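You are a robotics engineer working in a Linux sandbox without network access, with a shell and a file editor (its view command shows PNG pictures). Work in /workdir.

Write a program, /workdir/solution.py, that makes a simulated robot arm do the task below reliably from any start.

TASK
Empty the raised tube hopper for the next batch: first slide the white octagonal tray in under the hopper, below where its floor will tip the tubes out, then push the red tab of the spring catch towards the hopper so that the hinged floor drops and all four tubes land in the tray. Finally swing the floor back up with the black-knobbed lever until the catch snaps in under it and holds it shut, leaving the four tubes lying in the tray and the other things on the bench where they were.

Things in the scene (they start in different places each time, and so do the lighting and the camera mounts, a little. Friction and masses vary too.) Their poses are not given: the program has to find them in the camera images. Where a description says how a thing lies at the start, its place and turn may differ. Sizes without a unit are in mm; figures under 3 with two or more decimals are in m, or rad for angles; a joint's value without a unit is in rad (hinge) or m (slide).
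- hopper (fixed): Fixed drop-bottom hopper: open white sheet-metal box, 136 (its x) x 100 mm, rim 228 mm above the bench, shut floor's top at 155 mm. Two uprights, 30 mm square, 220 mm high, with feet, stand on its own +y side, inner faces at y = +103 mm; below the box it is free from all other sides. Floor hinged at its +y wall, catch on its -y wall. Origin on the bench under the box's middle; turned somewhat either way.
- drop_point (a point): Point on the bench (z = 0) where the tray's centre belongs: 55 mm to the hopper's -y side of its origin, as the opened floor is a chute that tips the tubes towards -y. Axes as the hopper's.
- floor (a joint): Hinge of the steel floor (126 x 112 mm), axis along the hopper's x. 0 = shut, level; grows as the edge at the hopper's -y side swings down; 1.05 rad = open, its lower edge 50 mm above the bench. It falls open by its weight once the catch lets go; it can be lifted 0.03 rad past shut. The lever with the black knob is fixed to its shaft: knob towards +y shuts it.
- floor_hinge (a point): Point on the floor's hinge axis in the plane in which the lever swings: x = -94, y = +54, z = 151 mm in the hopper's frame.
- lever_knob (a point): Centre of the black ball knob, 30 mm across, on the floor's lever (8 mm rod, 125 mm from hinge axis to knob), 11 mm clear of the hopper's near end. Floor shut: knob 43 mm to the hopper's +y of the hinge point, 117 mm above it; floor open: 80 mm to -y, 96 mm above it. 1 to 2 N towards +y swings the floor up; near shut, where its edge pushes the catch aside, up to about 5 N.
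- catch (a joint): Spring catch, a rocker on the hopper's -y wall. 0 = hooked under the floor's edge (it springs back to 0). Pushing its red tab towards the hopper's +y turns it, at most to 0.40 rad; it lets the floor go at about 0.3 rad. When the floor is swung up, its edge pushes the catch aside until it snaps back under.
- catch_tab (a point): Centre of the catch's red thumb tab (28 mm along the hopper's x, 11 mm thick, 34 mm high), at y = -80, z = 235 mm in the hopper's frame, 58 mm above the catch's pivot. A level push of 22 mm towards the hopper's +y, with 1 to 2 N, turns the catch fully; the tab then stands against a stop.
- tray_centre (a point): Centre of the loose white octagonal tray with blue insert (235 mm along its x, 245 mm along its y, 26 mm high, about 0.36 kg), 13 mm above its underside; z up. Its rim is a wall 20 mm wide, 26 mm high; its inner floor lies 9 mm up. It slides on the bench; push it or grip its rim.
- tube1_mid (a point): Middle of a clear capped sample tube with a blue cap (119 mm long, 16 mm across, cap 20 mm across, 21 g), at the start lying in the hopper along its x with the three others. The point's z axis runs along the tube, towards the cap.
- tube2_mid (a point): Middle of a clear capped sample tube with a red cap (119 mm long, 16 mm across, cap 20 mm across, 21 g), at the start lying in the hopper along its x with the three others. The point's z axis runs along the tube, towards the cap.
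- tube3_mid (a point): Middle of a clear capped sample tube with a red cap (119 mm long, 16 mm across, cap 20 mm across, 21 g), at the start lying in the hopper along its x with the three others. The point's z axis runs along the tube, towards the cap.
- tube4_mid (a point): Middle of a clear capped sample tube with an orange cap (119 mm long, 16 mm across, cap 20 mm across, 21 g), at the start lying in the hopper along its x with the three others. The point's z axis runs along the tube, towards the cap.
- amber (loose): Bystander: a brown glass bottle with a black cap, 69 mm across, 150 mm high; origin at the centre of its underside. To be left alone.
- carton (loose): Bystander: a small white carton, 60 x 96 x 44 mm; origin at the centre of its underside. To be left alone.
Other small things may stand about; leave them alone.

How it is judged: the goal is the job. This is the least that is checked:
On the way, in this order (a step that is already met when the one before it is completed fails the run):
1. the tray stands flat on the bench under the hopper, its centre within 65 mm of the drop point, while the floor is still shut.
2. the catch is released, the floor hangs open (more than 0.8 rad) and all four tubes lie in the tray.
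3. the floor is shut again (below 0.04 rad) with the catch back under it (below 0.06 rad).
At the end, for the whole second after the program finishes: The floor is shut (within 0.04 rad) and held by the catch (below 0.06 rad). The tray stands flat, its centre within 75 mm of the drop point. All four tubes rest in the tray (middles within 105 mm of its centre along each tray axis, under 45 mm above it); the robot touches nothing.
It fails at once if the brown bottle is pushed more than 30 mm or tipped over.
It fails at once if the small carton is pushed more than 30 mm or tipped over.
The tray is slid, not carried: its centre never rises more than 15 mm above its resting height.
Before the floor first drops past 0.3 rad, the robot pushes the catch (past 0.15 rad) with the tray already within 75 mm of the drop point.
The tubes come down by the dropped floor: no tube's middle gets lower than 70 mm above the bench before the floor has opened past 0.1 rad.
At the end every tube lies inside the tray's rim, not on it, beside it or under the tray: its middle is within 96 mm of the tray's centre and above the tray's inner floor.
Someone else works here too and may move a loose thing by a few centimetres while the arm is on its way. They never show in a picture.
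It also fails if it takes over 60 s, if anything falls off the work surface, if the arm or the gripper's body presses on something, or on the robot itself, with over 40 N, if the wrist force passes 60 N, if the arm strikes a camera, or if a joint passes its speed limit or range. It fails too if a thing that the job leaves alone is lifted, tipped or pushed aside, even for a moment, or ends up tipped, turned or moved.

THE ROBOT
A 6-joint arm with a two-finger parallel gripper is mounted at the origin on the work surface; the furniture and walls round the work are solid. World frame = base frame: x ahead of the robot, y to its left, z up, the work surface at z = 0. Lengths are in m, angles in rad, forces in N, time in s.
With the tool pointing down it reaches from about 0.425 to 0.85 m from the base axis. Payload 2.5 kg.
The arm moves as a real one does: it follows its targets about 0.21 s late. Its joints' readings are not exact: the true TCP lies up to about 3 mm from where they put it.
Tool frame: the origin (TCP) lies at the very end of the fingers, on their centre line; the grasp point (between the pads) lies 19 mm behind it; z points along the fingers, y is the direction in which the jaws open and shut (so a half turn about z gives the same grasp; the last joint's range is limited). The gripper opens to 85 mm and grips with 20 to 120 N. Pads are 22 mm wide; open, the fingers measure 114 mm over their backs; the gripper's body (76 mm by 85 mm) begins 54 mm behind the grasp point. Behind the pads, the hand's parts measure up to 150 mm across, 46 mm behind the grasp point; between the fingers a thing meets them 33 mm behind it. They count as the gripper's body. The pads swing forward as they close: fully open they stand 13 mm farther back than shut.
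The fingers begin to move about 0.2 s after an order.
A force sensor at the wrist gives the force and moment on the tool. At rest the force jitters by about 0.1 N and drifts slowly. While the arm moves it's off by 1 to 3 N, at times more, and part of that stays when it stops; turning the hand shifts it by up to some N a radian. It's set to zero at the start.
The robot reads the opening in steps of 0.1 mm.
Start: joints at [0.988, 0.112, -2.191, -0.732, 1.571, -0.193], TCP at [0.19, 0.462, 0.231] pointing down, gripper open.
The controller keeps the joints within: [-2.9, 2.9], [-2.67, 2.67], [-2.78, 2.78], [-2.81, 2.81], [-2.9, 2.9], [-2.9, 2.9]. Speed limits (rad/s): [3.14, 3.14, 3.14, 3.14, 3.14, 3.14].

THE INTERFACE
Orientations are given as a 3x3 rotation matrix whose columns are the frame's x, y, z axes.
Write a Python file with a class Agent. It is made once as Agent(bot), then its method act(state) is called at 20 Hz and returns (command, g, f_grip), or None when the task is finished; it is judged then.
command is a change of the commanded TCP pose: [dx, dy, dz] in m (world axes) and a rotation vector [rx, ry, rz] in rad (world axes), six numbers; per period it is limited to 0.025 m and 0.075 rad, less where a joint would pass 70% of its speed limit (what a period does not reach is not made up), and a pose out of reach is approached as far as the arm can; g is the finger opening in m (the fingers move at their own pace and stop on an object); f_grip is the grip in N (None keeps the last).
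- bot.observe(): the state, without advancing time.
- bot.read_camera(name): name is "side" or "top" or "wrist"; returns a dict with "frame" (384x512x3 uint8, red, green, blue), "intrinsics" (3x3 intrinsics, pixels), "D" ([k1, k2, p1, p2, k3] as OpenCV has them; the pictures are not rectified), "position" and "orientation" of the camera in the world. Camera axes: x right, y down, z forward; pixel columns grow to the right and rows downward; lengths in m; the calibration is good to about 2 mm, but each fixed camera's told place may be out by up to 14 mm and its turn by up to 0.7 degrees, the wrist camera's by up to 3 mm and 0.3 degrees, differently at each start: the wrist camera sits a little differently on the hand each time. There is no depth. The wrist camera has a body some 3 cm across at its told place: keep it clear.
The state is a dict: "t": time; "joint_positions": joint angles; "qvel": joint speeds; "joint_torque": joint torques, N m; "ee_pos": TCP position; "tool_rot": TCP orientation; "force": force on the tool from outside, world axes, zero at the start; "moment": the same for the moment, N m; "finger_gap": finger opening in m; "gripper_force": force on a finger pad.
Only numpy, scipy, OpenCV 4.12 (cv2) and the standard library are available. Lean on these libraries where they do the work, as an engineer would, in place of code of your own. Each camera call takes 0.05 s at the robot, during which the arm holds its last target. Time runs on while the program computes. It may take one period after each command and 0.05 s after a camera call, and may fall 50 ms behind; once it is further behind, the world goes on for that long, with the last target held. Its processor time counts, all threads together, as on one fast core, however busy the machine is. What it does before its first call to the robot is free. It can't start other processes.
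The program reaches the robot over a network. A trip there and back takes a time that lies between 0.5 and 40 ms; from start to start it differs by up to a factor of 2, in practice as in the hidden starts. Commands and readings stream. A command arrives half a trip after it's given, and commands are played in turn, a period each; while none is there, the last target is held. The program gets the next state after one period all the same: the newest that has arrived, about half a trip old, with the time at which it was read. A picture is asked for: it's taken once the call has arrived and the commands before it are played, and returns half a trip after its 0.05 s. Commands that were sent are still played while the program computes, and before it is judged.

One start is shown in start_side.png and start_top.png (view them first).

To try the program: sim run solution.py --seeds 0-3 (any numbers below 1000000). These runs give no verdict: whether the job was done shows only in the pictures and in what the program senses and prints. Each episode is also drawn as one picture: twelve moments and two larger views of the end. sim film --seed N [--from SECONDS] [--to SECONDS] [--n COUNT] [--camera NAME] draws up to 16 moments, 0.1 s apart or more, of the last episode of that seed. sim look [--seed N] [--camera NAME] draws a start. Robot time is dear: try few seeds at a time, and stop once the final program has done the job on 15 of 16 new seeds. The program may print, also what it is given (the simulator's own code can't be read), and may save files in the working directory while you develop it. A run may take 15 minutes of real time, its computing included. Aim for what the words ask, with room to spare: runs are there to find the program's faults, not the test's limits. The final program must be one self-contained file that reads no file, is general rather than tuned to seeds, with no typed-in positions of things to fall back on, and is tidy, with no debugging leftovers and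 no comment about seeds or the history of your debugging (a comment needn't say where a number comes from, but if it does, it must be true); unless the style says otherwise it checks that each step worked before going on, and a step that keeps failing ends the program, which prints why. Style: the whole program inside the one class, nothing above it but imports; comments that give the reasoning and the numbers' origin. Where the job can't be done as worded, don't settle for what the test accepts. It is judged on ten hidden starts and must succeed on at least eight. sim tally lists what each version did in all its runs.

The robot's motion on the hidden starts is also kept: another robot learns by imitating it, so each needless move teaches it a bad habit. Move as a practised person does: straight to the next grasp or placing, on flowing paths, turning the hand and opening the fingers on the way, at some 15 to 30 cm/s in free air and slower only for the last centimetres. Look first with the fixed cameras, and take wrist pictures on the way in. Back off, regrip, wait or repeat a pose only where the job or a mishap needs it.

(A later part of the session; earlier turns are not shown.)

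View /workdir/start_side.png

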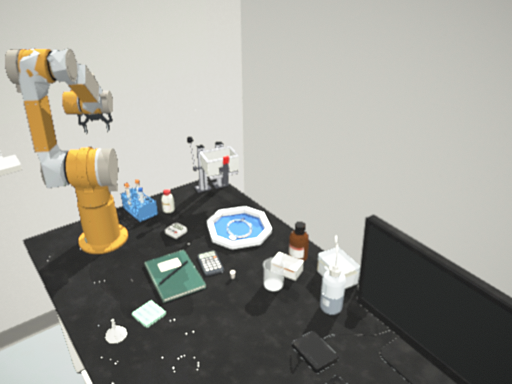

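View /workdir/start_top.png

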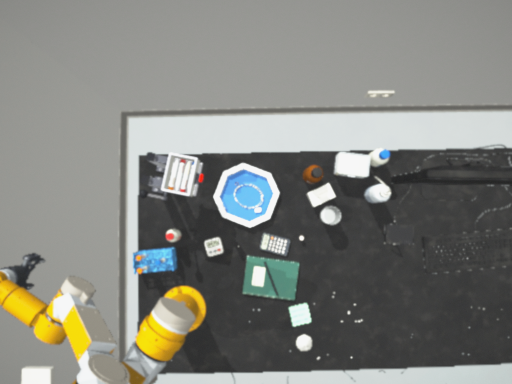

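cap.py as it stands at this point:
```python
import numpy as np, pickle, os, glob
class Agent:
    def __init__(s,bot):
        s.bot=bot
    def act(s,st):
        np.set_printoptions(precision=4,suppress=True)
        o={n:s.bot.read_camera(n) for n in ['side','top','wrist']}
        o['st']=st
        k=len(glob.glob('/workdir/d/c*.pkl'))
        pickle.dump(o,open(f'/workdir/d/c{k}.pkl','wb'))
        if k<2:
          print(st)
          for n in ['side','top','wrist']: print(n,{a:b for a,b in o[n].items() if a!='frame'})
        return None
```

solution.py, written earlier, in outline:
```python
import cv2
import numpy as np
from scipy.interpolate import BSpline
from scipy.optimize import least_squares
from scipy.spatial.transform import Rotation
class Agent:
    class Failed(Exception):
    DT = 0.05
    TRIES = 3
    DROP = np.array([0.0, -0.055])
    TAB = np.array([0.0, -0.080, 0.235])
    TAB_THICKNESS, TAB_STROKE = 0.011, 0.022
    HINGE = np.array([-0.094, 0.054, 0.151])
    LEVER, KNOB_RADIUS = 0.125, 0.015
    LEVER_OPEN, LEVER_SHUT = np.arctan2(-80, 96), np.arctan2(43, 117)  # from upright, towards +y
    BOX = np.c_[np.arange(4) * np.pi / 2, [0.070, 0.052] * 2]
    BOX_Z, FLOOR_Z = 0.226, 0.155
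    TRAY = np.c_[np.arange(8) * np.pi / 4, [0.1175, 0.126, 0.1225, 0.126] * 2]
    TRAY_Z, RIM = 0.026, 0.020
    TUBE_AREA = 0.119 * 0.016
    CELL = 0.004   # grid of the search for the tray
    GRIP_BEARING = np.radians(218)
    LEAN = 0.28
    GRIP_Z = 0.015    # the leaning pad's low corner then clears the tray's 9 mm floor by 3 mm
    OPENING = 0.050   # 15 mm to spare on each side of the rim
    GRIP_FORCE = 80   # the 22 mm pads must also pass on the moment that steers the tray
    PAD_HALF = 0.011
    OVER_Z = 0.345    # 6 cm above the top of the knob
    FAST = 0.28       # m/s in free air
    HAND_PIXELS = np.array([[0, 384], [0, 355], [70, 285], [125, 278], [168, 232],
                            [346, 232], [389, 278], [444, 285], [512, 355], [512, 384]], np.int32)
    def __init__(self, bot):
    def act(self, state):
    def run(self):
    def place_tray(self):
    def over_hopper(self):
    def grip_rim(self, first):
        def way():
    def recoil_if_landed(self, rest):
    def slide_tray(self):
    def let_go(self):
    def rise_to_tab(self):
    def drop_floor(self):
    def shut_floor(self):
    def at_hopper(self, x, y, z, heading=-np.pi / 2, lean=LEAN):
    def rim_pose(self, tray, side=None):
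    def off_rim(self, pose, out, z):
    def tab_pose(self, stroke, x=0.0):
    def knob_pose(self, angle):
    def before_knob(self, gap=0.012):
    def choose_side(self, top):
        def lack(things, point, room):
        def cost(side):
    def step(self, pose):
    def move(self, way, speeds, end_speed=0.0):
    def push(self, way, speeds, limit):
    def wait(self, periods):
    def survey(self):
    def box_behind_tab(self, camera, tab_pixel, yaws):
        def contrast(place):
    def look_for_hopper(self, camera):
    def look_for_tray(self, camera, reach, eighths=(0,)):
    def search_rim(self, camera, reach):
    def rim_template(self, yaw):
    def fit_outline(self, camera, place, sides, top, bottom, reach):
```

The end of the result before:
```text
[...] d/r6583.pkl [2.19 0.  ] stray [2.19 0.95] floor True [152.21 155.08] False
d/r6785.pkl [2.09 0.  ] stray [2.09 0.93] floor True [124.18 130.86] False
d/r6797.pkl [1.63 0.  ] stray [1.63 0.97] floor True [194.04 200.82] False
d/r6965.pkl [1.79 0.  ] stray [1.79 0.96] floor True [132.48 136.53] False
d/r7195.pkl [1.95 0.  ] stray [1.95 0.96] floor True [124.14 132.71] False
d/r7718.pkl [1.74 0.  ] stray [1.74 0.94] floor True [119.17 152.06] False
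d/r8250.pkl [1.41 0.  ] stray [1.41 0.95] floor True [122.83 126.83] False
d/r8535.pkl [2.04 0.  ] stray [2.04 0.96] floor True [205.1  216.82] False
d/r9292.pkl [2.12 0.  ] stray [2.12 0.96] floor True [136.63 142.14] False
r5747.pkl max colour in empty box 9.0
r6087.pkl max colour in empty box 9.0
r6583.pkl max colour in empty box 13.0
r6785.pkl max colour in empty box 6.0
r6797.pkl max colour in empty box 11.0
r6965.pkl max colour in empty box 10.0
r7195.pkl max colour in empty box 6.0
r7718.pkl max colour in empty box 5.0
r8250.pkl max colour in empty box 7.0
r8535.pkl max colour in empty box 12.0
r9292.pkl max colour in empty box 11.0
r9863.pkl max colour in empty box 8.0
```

```bash
cd /workdir; md5sum solution.py; sim run solution.py --seeds 200-207 > f2.txt; grep -v drawn f2.txt | grep -v printed | sed 's/(forces smoothed.*limit)//'
```

```text
037700c865dc1242d42a917b6ad91c94  solution.py
seed 200: ran (18.51 s, 0.14 s of it while the program computed)
  peaks : {'wrist_N': 8.54, 'joint_speed': 0.21}
    Done: tubes tipped into the tray, floor shut and caught.
seed 201: ran (17.73 s, 0.11 s of it while the program computed)
  peaks : {'wrist_N': 9.95, 'joint_speed': 0.21}
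    Done: tubes tipped into the tray, floor shut and caught.
seed 202: ran (17.75 s, 0.17 s of it while the program computed)
  peaks : {'wrist_N': 10.38, 'joint_speed': 0.21}
    Done: tubes tipped into the tray, floor shut and caught.
seed 203: ran (18.06 s, 0.07 s of it while the program computed)
  peaks : {'wrist_N': 9.82, 'joint_speed': 0.21}; upsets: ['tray was moved 23 mm at 5.0 s']
    Done: tubes tipped into the tray, floor shut and caught.
seed 204: ran (17.69 s)
  peaks : {'wrist_N': 17.26, 'joint_speed': 0.26}
    Done: tubes tipped into the tray, floor shut and caught.
seed 205: ran (17.27 s, 0.05 s of it while the program computed)
  peaks : {'wrist_N': 8.41, 'joint_speed': 0.21}; upsets: ['tray was moved 21 mm at 4.5 s']
    Done: tubes tipped into the tray, floor shut and caught.
seed 206: ran (17.48 s, 0.2 s of it while the program computed)
  peaks : {'wrist_N': 8.13, 'joint_speed': 0.21}; upsets: ['tray was moved 22 mm at 5.4 s']
    Done: tubes tipped into the tray, floor shut and caught.
seed 207: ran (17.3 s, 0.26 s of it while the program computed)
  peaks : {'wrist_N': 12.48, 'joint_speed': 0.21}; upsets: ['tray was moved 16 mm at 4.2 s']
    Done: tubes tipped into the tray, floor shut and caught.
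8 run
```

```bash
cd /workdir; sim run solution.py --seeds 208-215 > f3.txt; grep -v drawn f3.txt | grep -v printed | sed 's/(forces smoothed.*limit)//'
cat > ends.py <<'E'
import re,subprocess,cv2,numpy as np,sys
txt=open(sys.argv[1]).read();T=[]
def film(s,t,cam):
    o=subprocess.run(f'sim film --seed {s} --from {t:.2f} --to {t:.2f} --n 1 --camera {cam}',shell=True,capture_output=True,text=True)
    return cv2.imread(re.search(r'/workdir\S+png',o.stdout).group())
for s,t in re.findall(r'seed (\d+): ran \(([\d.]+)',txt):
    t=float(t);w=film(s,t-5.4,'wrist');e=cv2.imread(re.search(rf'seed {s} drawn, picture: (\S+)',txt).group(1))
    w=w[:w.shape[0],:w.shape[0]*4//3]
    w=cv2.resize(w,(440,330));top=cv2.resize(e[835:1000,740:1080],(680,330),interpolation=cv2.INTER_CUBIC)
    r=np.hstack([w[:,:340],top]);cv2.putText(r,s,(5,320),0,.8,(0,255,255),2);T.append(r)
cv2.imwrite(sys.argv[2],np.vstack([np.hstack(T[i:i+2]) for i in range(0,len(T),2)]))
E
python3 ends.py f2.txt a.png; python3 ends.py f3.txt b.png
```

View /workdir/a.png

View /workdir/b.png

```text
seed 208: ran (17.26 s, 0.16 s of it while the program computed)
  peaks : {'wrist_N': 7.57, 'joint_speed': 0.21}
    Done: tubes tipped into the tray, floor shut and caught.
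seed 209: ran (17.37 s, 0.19 s of it while the program computed)
  peaks : {'wrist_N': 12.88, 'joint_speed': 0.23}
    Done: tubes tipped into the tray, floor shut and caught.
seed 210: ran (17.28 s, 0.12 s of it while the program computed)
  peaks : {'wrist_N': 9.37, 'joint_speed': 0.21}; upsets: ['tray was moved 23 mm at 4.8 s']
    Done: tubes tipped into the tray, floor shut and caught.
seed 211: ran (17.47 s, 0.14 s of it while the program computed)
  peaks : {'wrist_N': 6.99, 'joint_speed': 0.21}; upsets: ['tray was moved 22 mm at 4.7 s']
    Done: tubes tipped into the tray, floor shut and caught.
seed 212: ran (16.84 s)
  peaks : {'wrist_N': 7.94, 'joint_speed': 0.26}
    Done: tubes tipped into the tray, floor shut and caught.
seed 213: ran (17.24 s, 0.13 s of it while the program computed)
  peaks : {'wrist_N': 7.74, 'joint_speed': 0.24}
    Done: tubes tipped into the tray, floor shut and caught.
seed 214: ran (17.73 s)
  peaks : {'wrist_N': 6.51, 'joint_speed': 0.21}; upsets: ['tray was moved 24 mm at 4.3 s']
    Done: tubes tipped into the tray, floor shut and caught.
seed 215: ran (1.42 s)
  peaks : {'wrist_N': 0.04, 'joint_speed': 0.0}
    Stopped: the fixed cameras do not show the red tab
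8 run
Traceback (most recent call last):
  File "/workdir/ends.py", line 7, in <module>
    t=float(t);w=film(s,t-5.4,'wrist');e=cv2.imread(re.search(rf'seed {s} drawn, picture: (\S+)',txt).group(1))
                                                    ^^^^^^^^^^^^^^^^^^^^^^^^^^^^^^^^^^^^^^^^^^^^^^^^^^^^^^^
AttributeError: 'NoneType' object has no attribute 'group'
```

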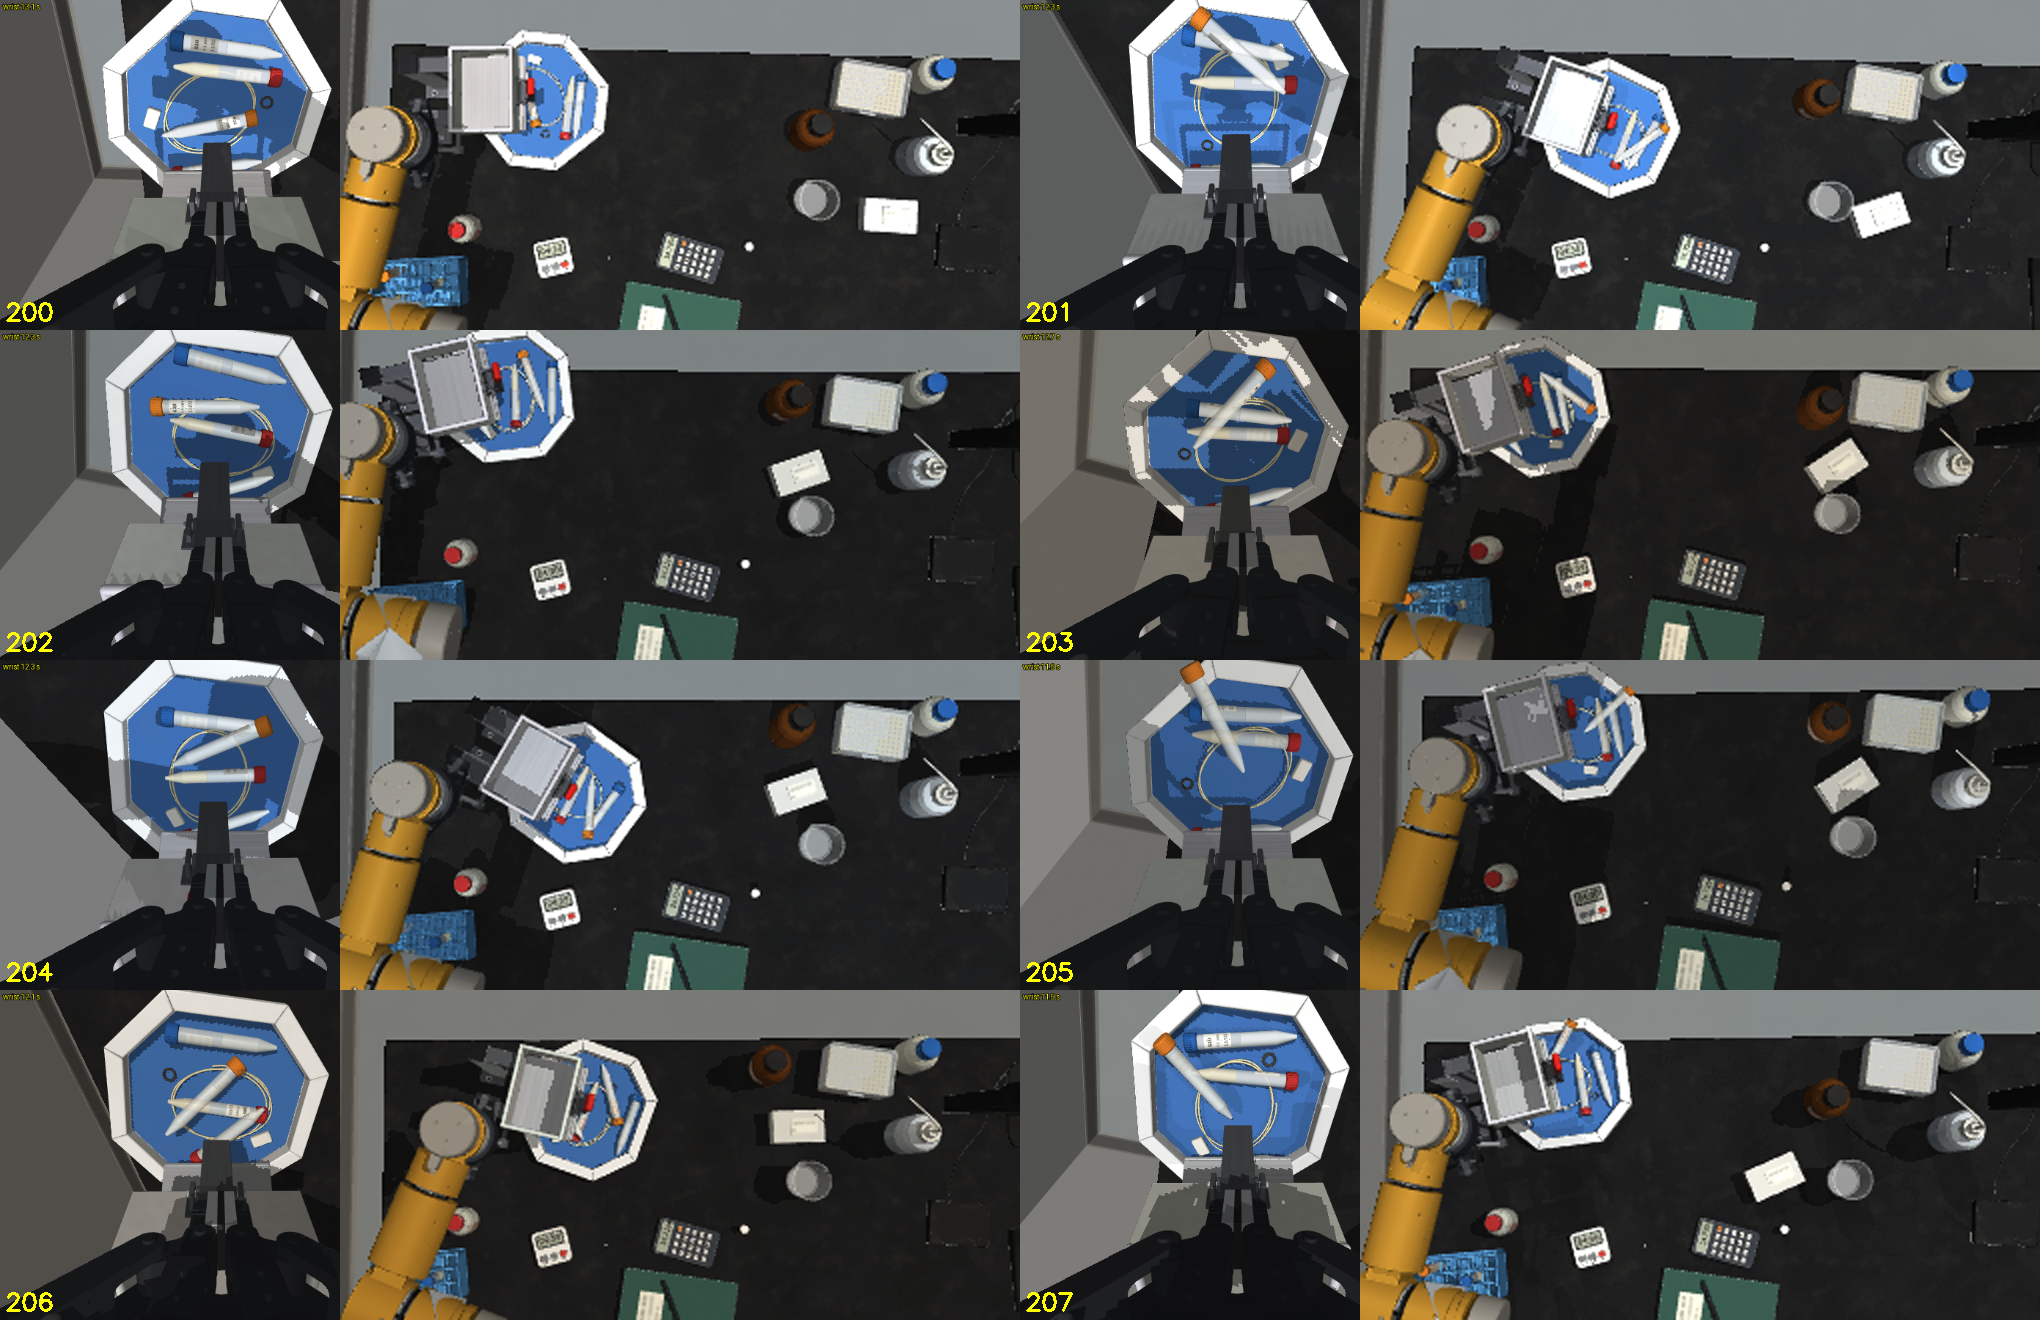

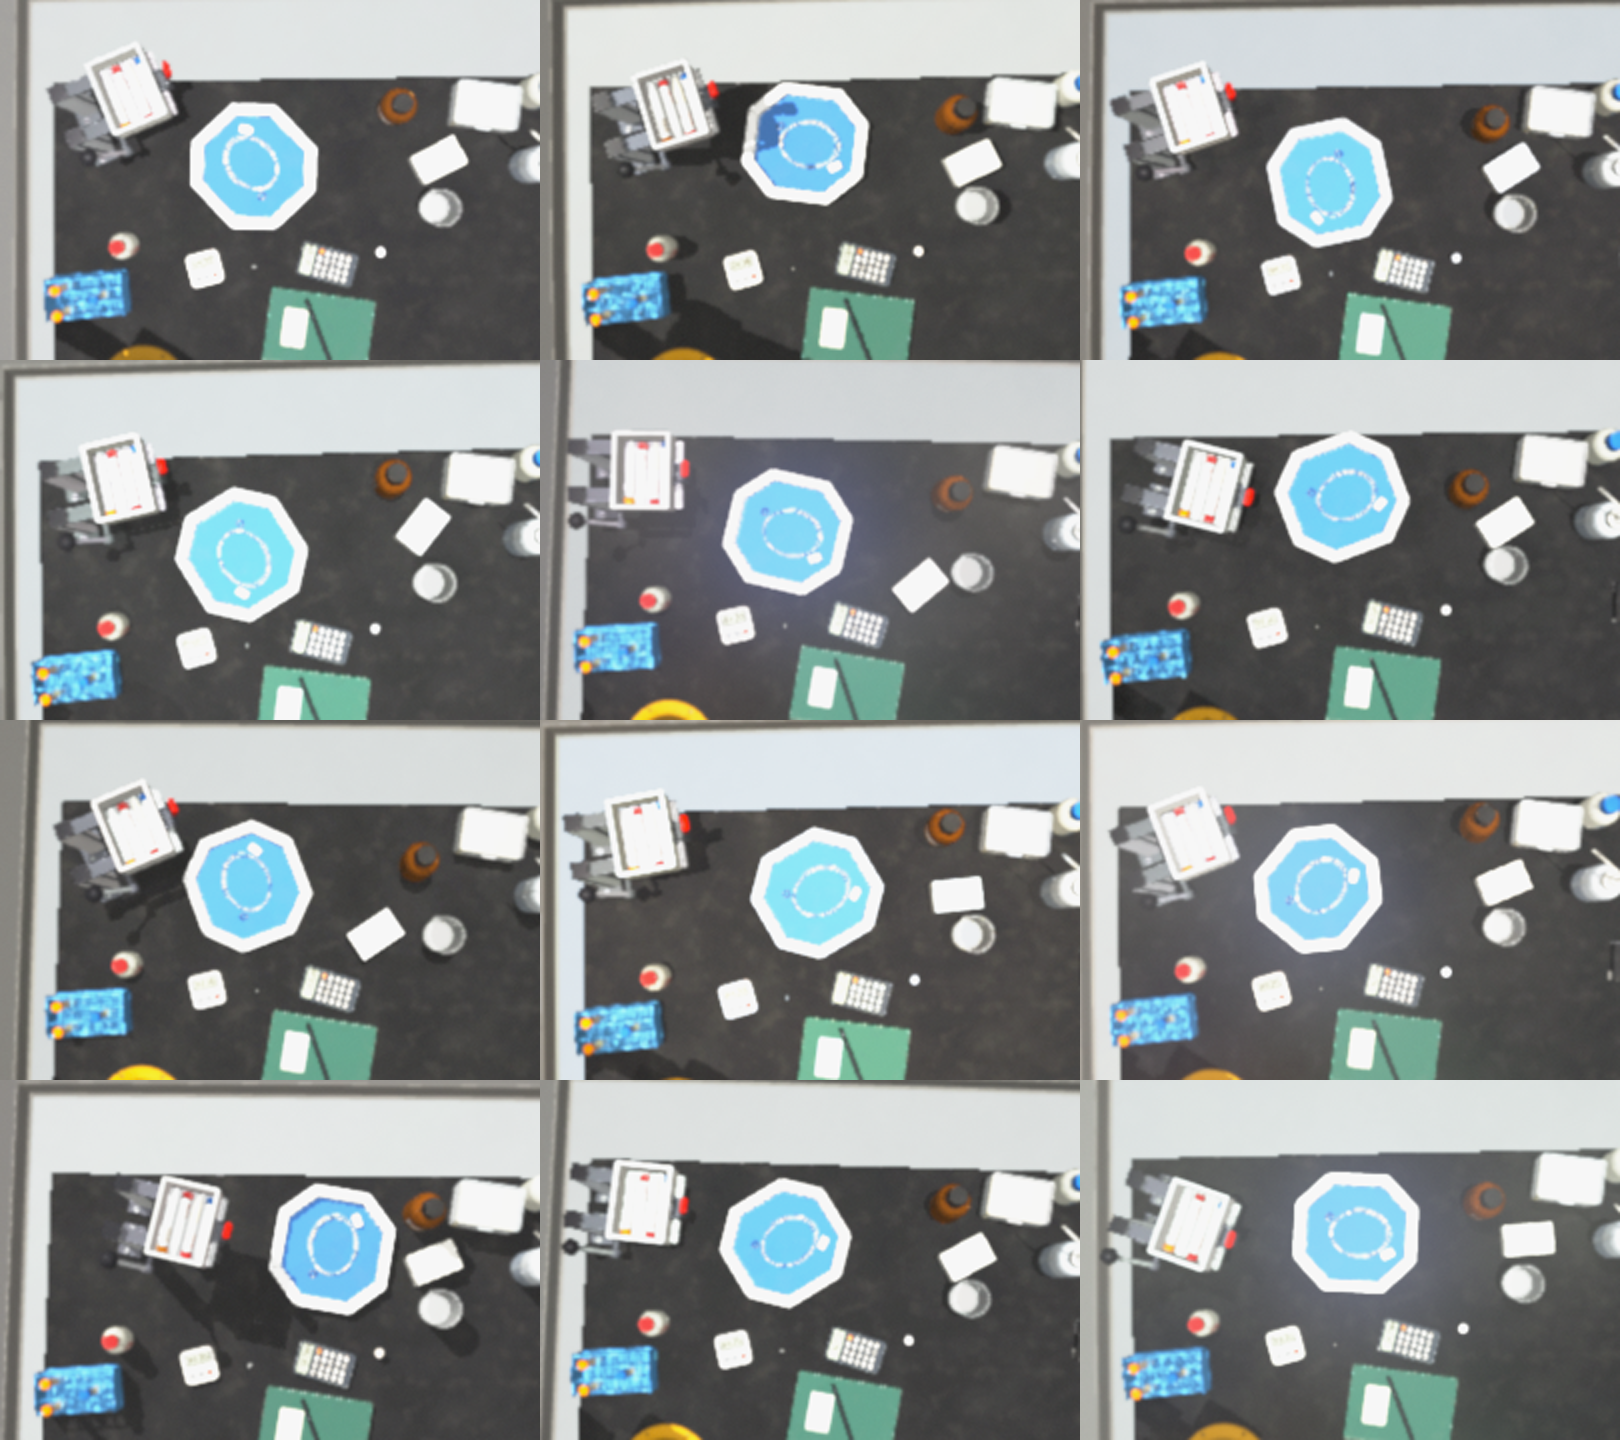

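```bash
cd /workdir; grep -v -A0 "seed 215" f3.txt > f3b.txt; sed -i 's/^cv2.imwrite/T+=[T[0]*0]*(len(T)%2)\ncv2.imwrite/' ends.py; python3 ends.py f3b.txt b.png; sim run cap.py --seeds 215 | head -1; python3 - <<'E'
import pickle,cv2,numpy as np
from solution import Agent as A
o=pickle.load(open('d/c14.pkl','rb'))
for n in ['top','side']: print(n,[(p.round(),A.on_plane(o[n],p,.235).round(3)) for p in A.red_spots(o[n],3)])
z=lambda a:cv2.resize(a,None,fx=5,fy=5,interpolation=cv2.INTER_NEAREST)[...,::-1]
cv2.imwrite('a.png',np.hstack([z(o['top']['frame'][110:240,130:290]),z(o['side']['frame'][110:240,150:310])]))
for n in ['top','side']:
    f=o[n]['frame'].astype(int);d=f[...,0]-np.maximum(f[...,1],f[...,2]);d[:110]=0;d[200:]=0;d[:,:180]=0;d[:,270:]=0;v,u=np.unravel_index(d.argmax(),d.shape);print(n,u,v,f[v-2:v+3,u].tolist(),(d>45).sum())
E
```

View /workdir/a.png

View /workdir/b.png

```text
seed 215: ran (1.48 s)
top [(array([164., 224.]), array([0.307, 0.002])), (array([187., 134.]), array([ 0.617, -0.072])), (array([162., 136.]), array([0.611, 0.015]))]
side [(array([171., 185.]), array([ 0.214, -0.151])), (array([249., 142.]), array([ 0.66 , -0.002]))]
top 187 136 [[247, 64, 47], [247, 56, 36], [243, 44, 30], [196, 48, 42], [144, 59, 58]] 37
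side 249 141 [[222, 169, 161], [243, 136, 129], [248, 120, 114], [235, 120, 113], [200, 118, 112]] 29
```

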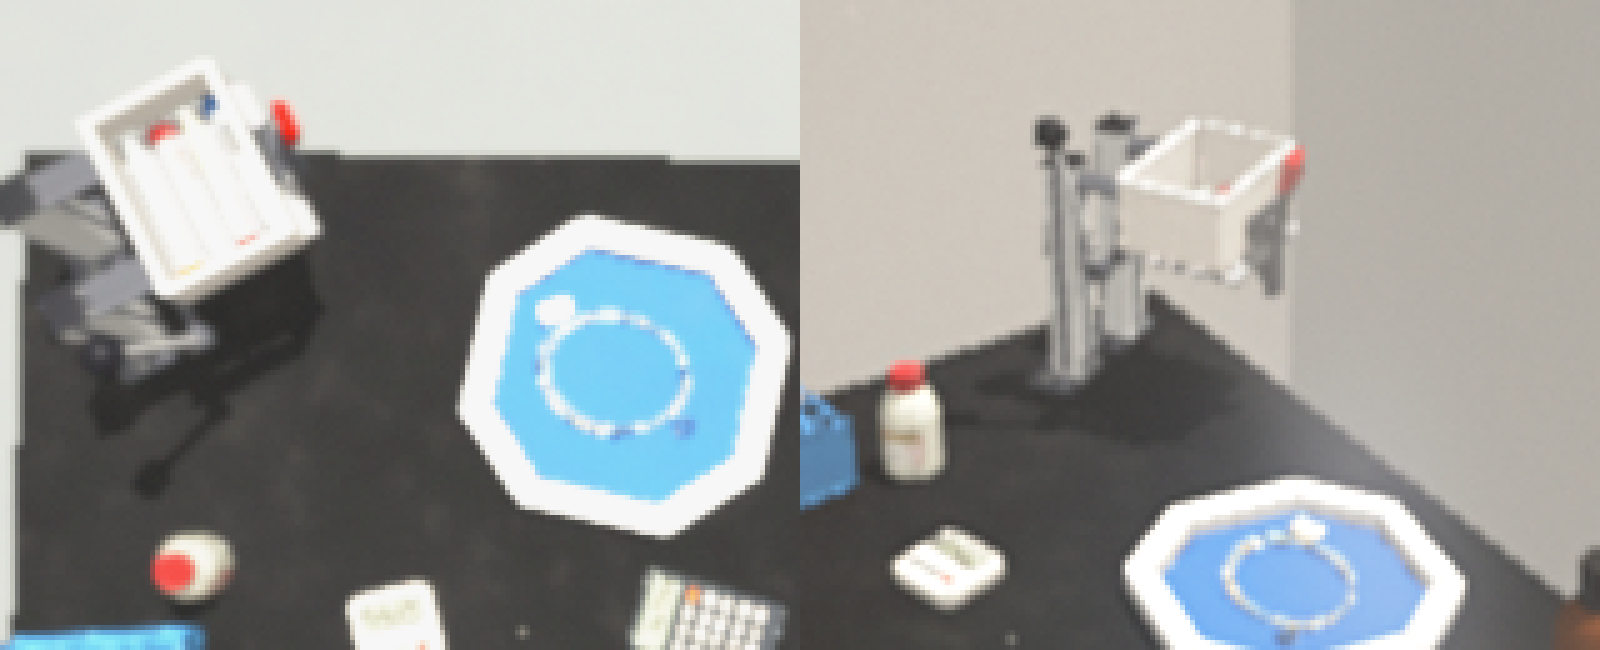

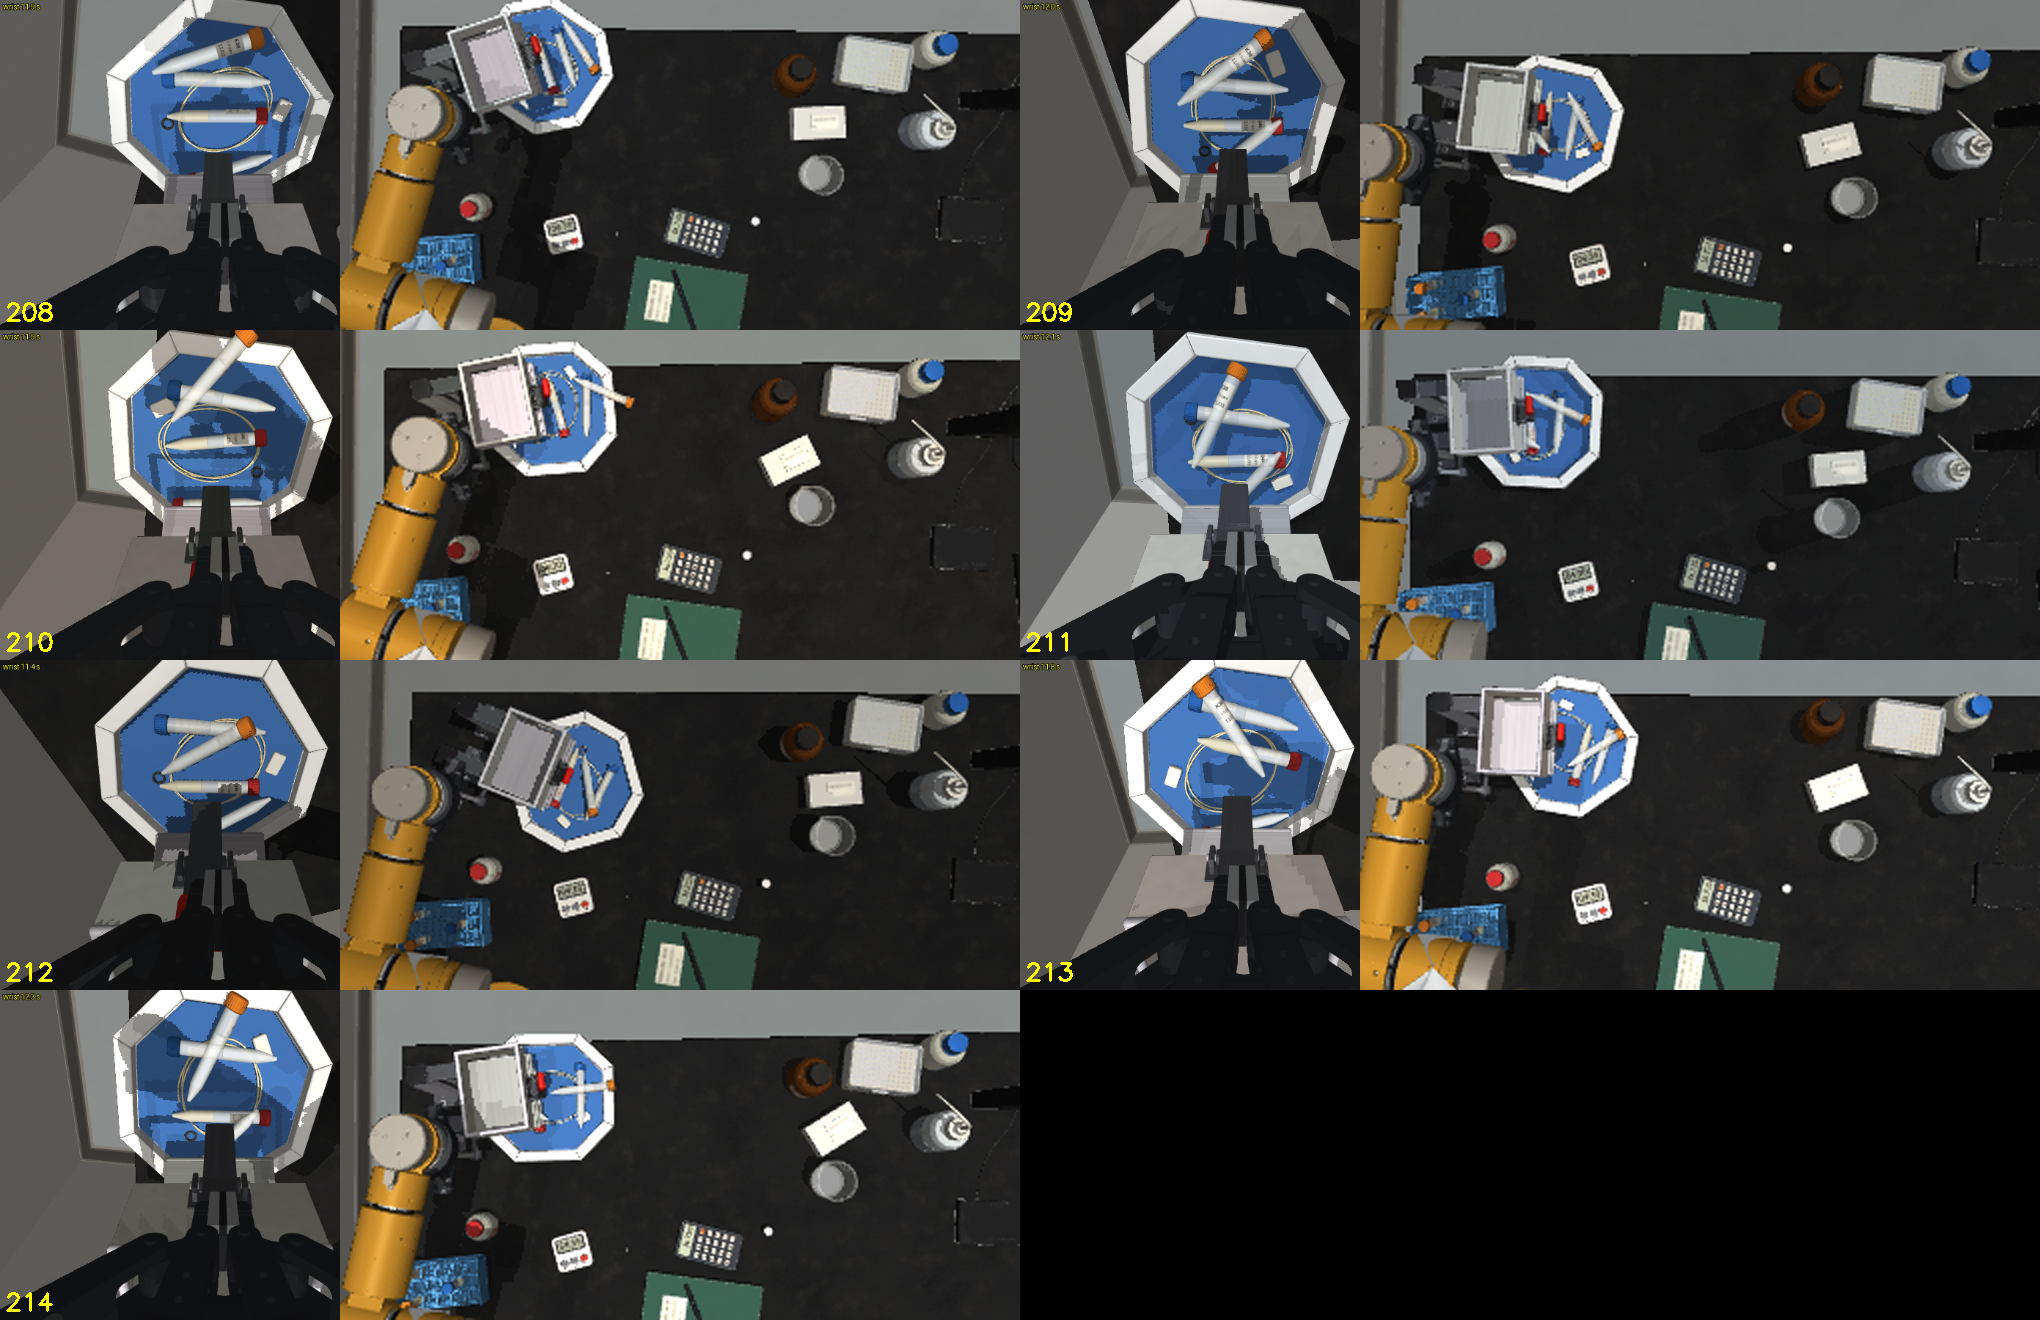

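```bash
cd /workdir; cat > sides.py <<'E'
import re,subprocess,cv2,numpy as np,sys
txt=''.join(open(f).read() for f in sys.argv[1:]);T=[]
for s,t in re.findall(r'seed (\d+): ran \(([\d.]+)',txt):
    t=float(t)
    if t<5: continue
    o=subprocess.run(f'sim film --seed {s} --from {t-.3:.2f} --to {t-.3:.2f} --n 1 --camera side',shell=True,capture_output=True,text=True)
    im=cv2.imread(re.search(r'/workdir\S+png',o.stdout).group());k=im.shape[0]/384
    sub=im[int(170*k):int(250*k),int(180*k):int(300*k)].astype(int);m=(sub[...,0]-sub[...,2]>50);v,u=[np.median(x) for x in np.nonzero(m)];u=int(u+180*k);v=int(v+170*k)
    r=cv2.resize(im[v-int(32*k):v+int(24*k),u-int(40*k):u+int(40*k)],(480,336),interpolation=cv2.INTER_CUBIC);r=cv2.convertScaleAbs(r,alpha=1.15);cv2.putText(r,s,(5,320),0,.8,(0,255,255),2);T.append(r)
print(im.shape)
T+=[T[0]*0]*(-len(T)%4)
cv2.imwrite('a.png',np.vstack([np.hstack(T[i:i+4]) for i in range(0,len(T),4)]))
E
python3 sides.py f2.txt f3.txt; sim film --seed 210 --from 11.0 --to 12.5 --n 16 --camera wrist
```

View /workdir/a.png

```text
(450, 1200, 3)
picture: /workdir/pics/part_41_210.png
```

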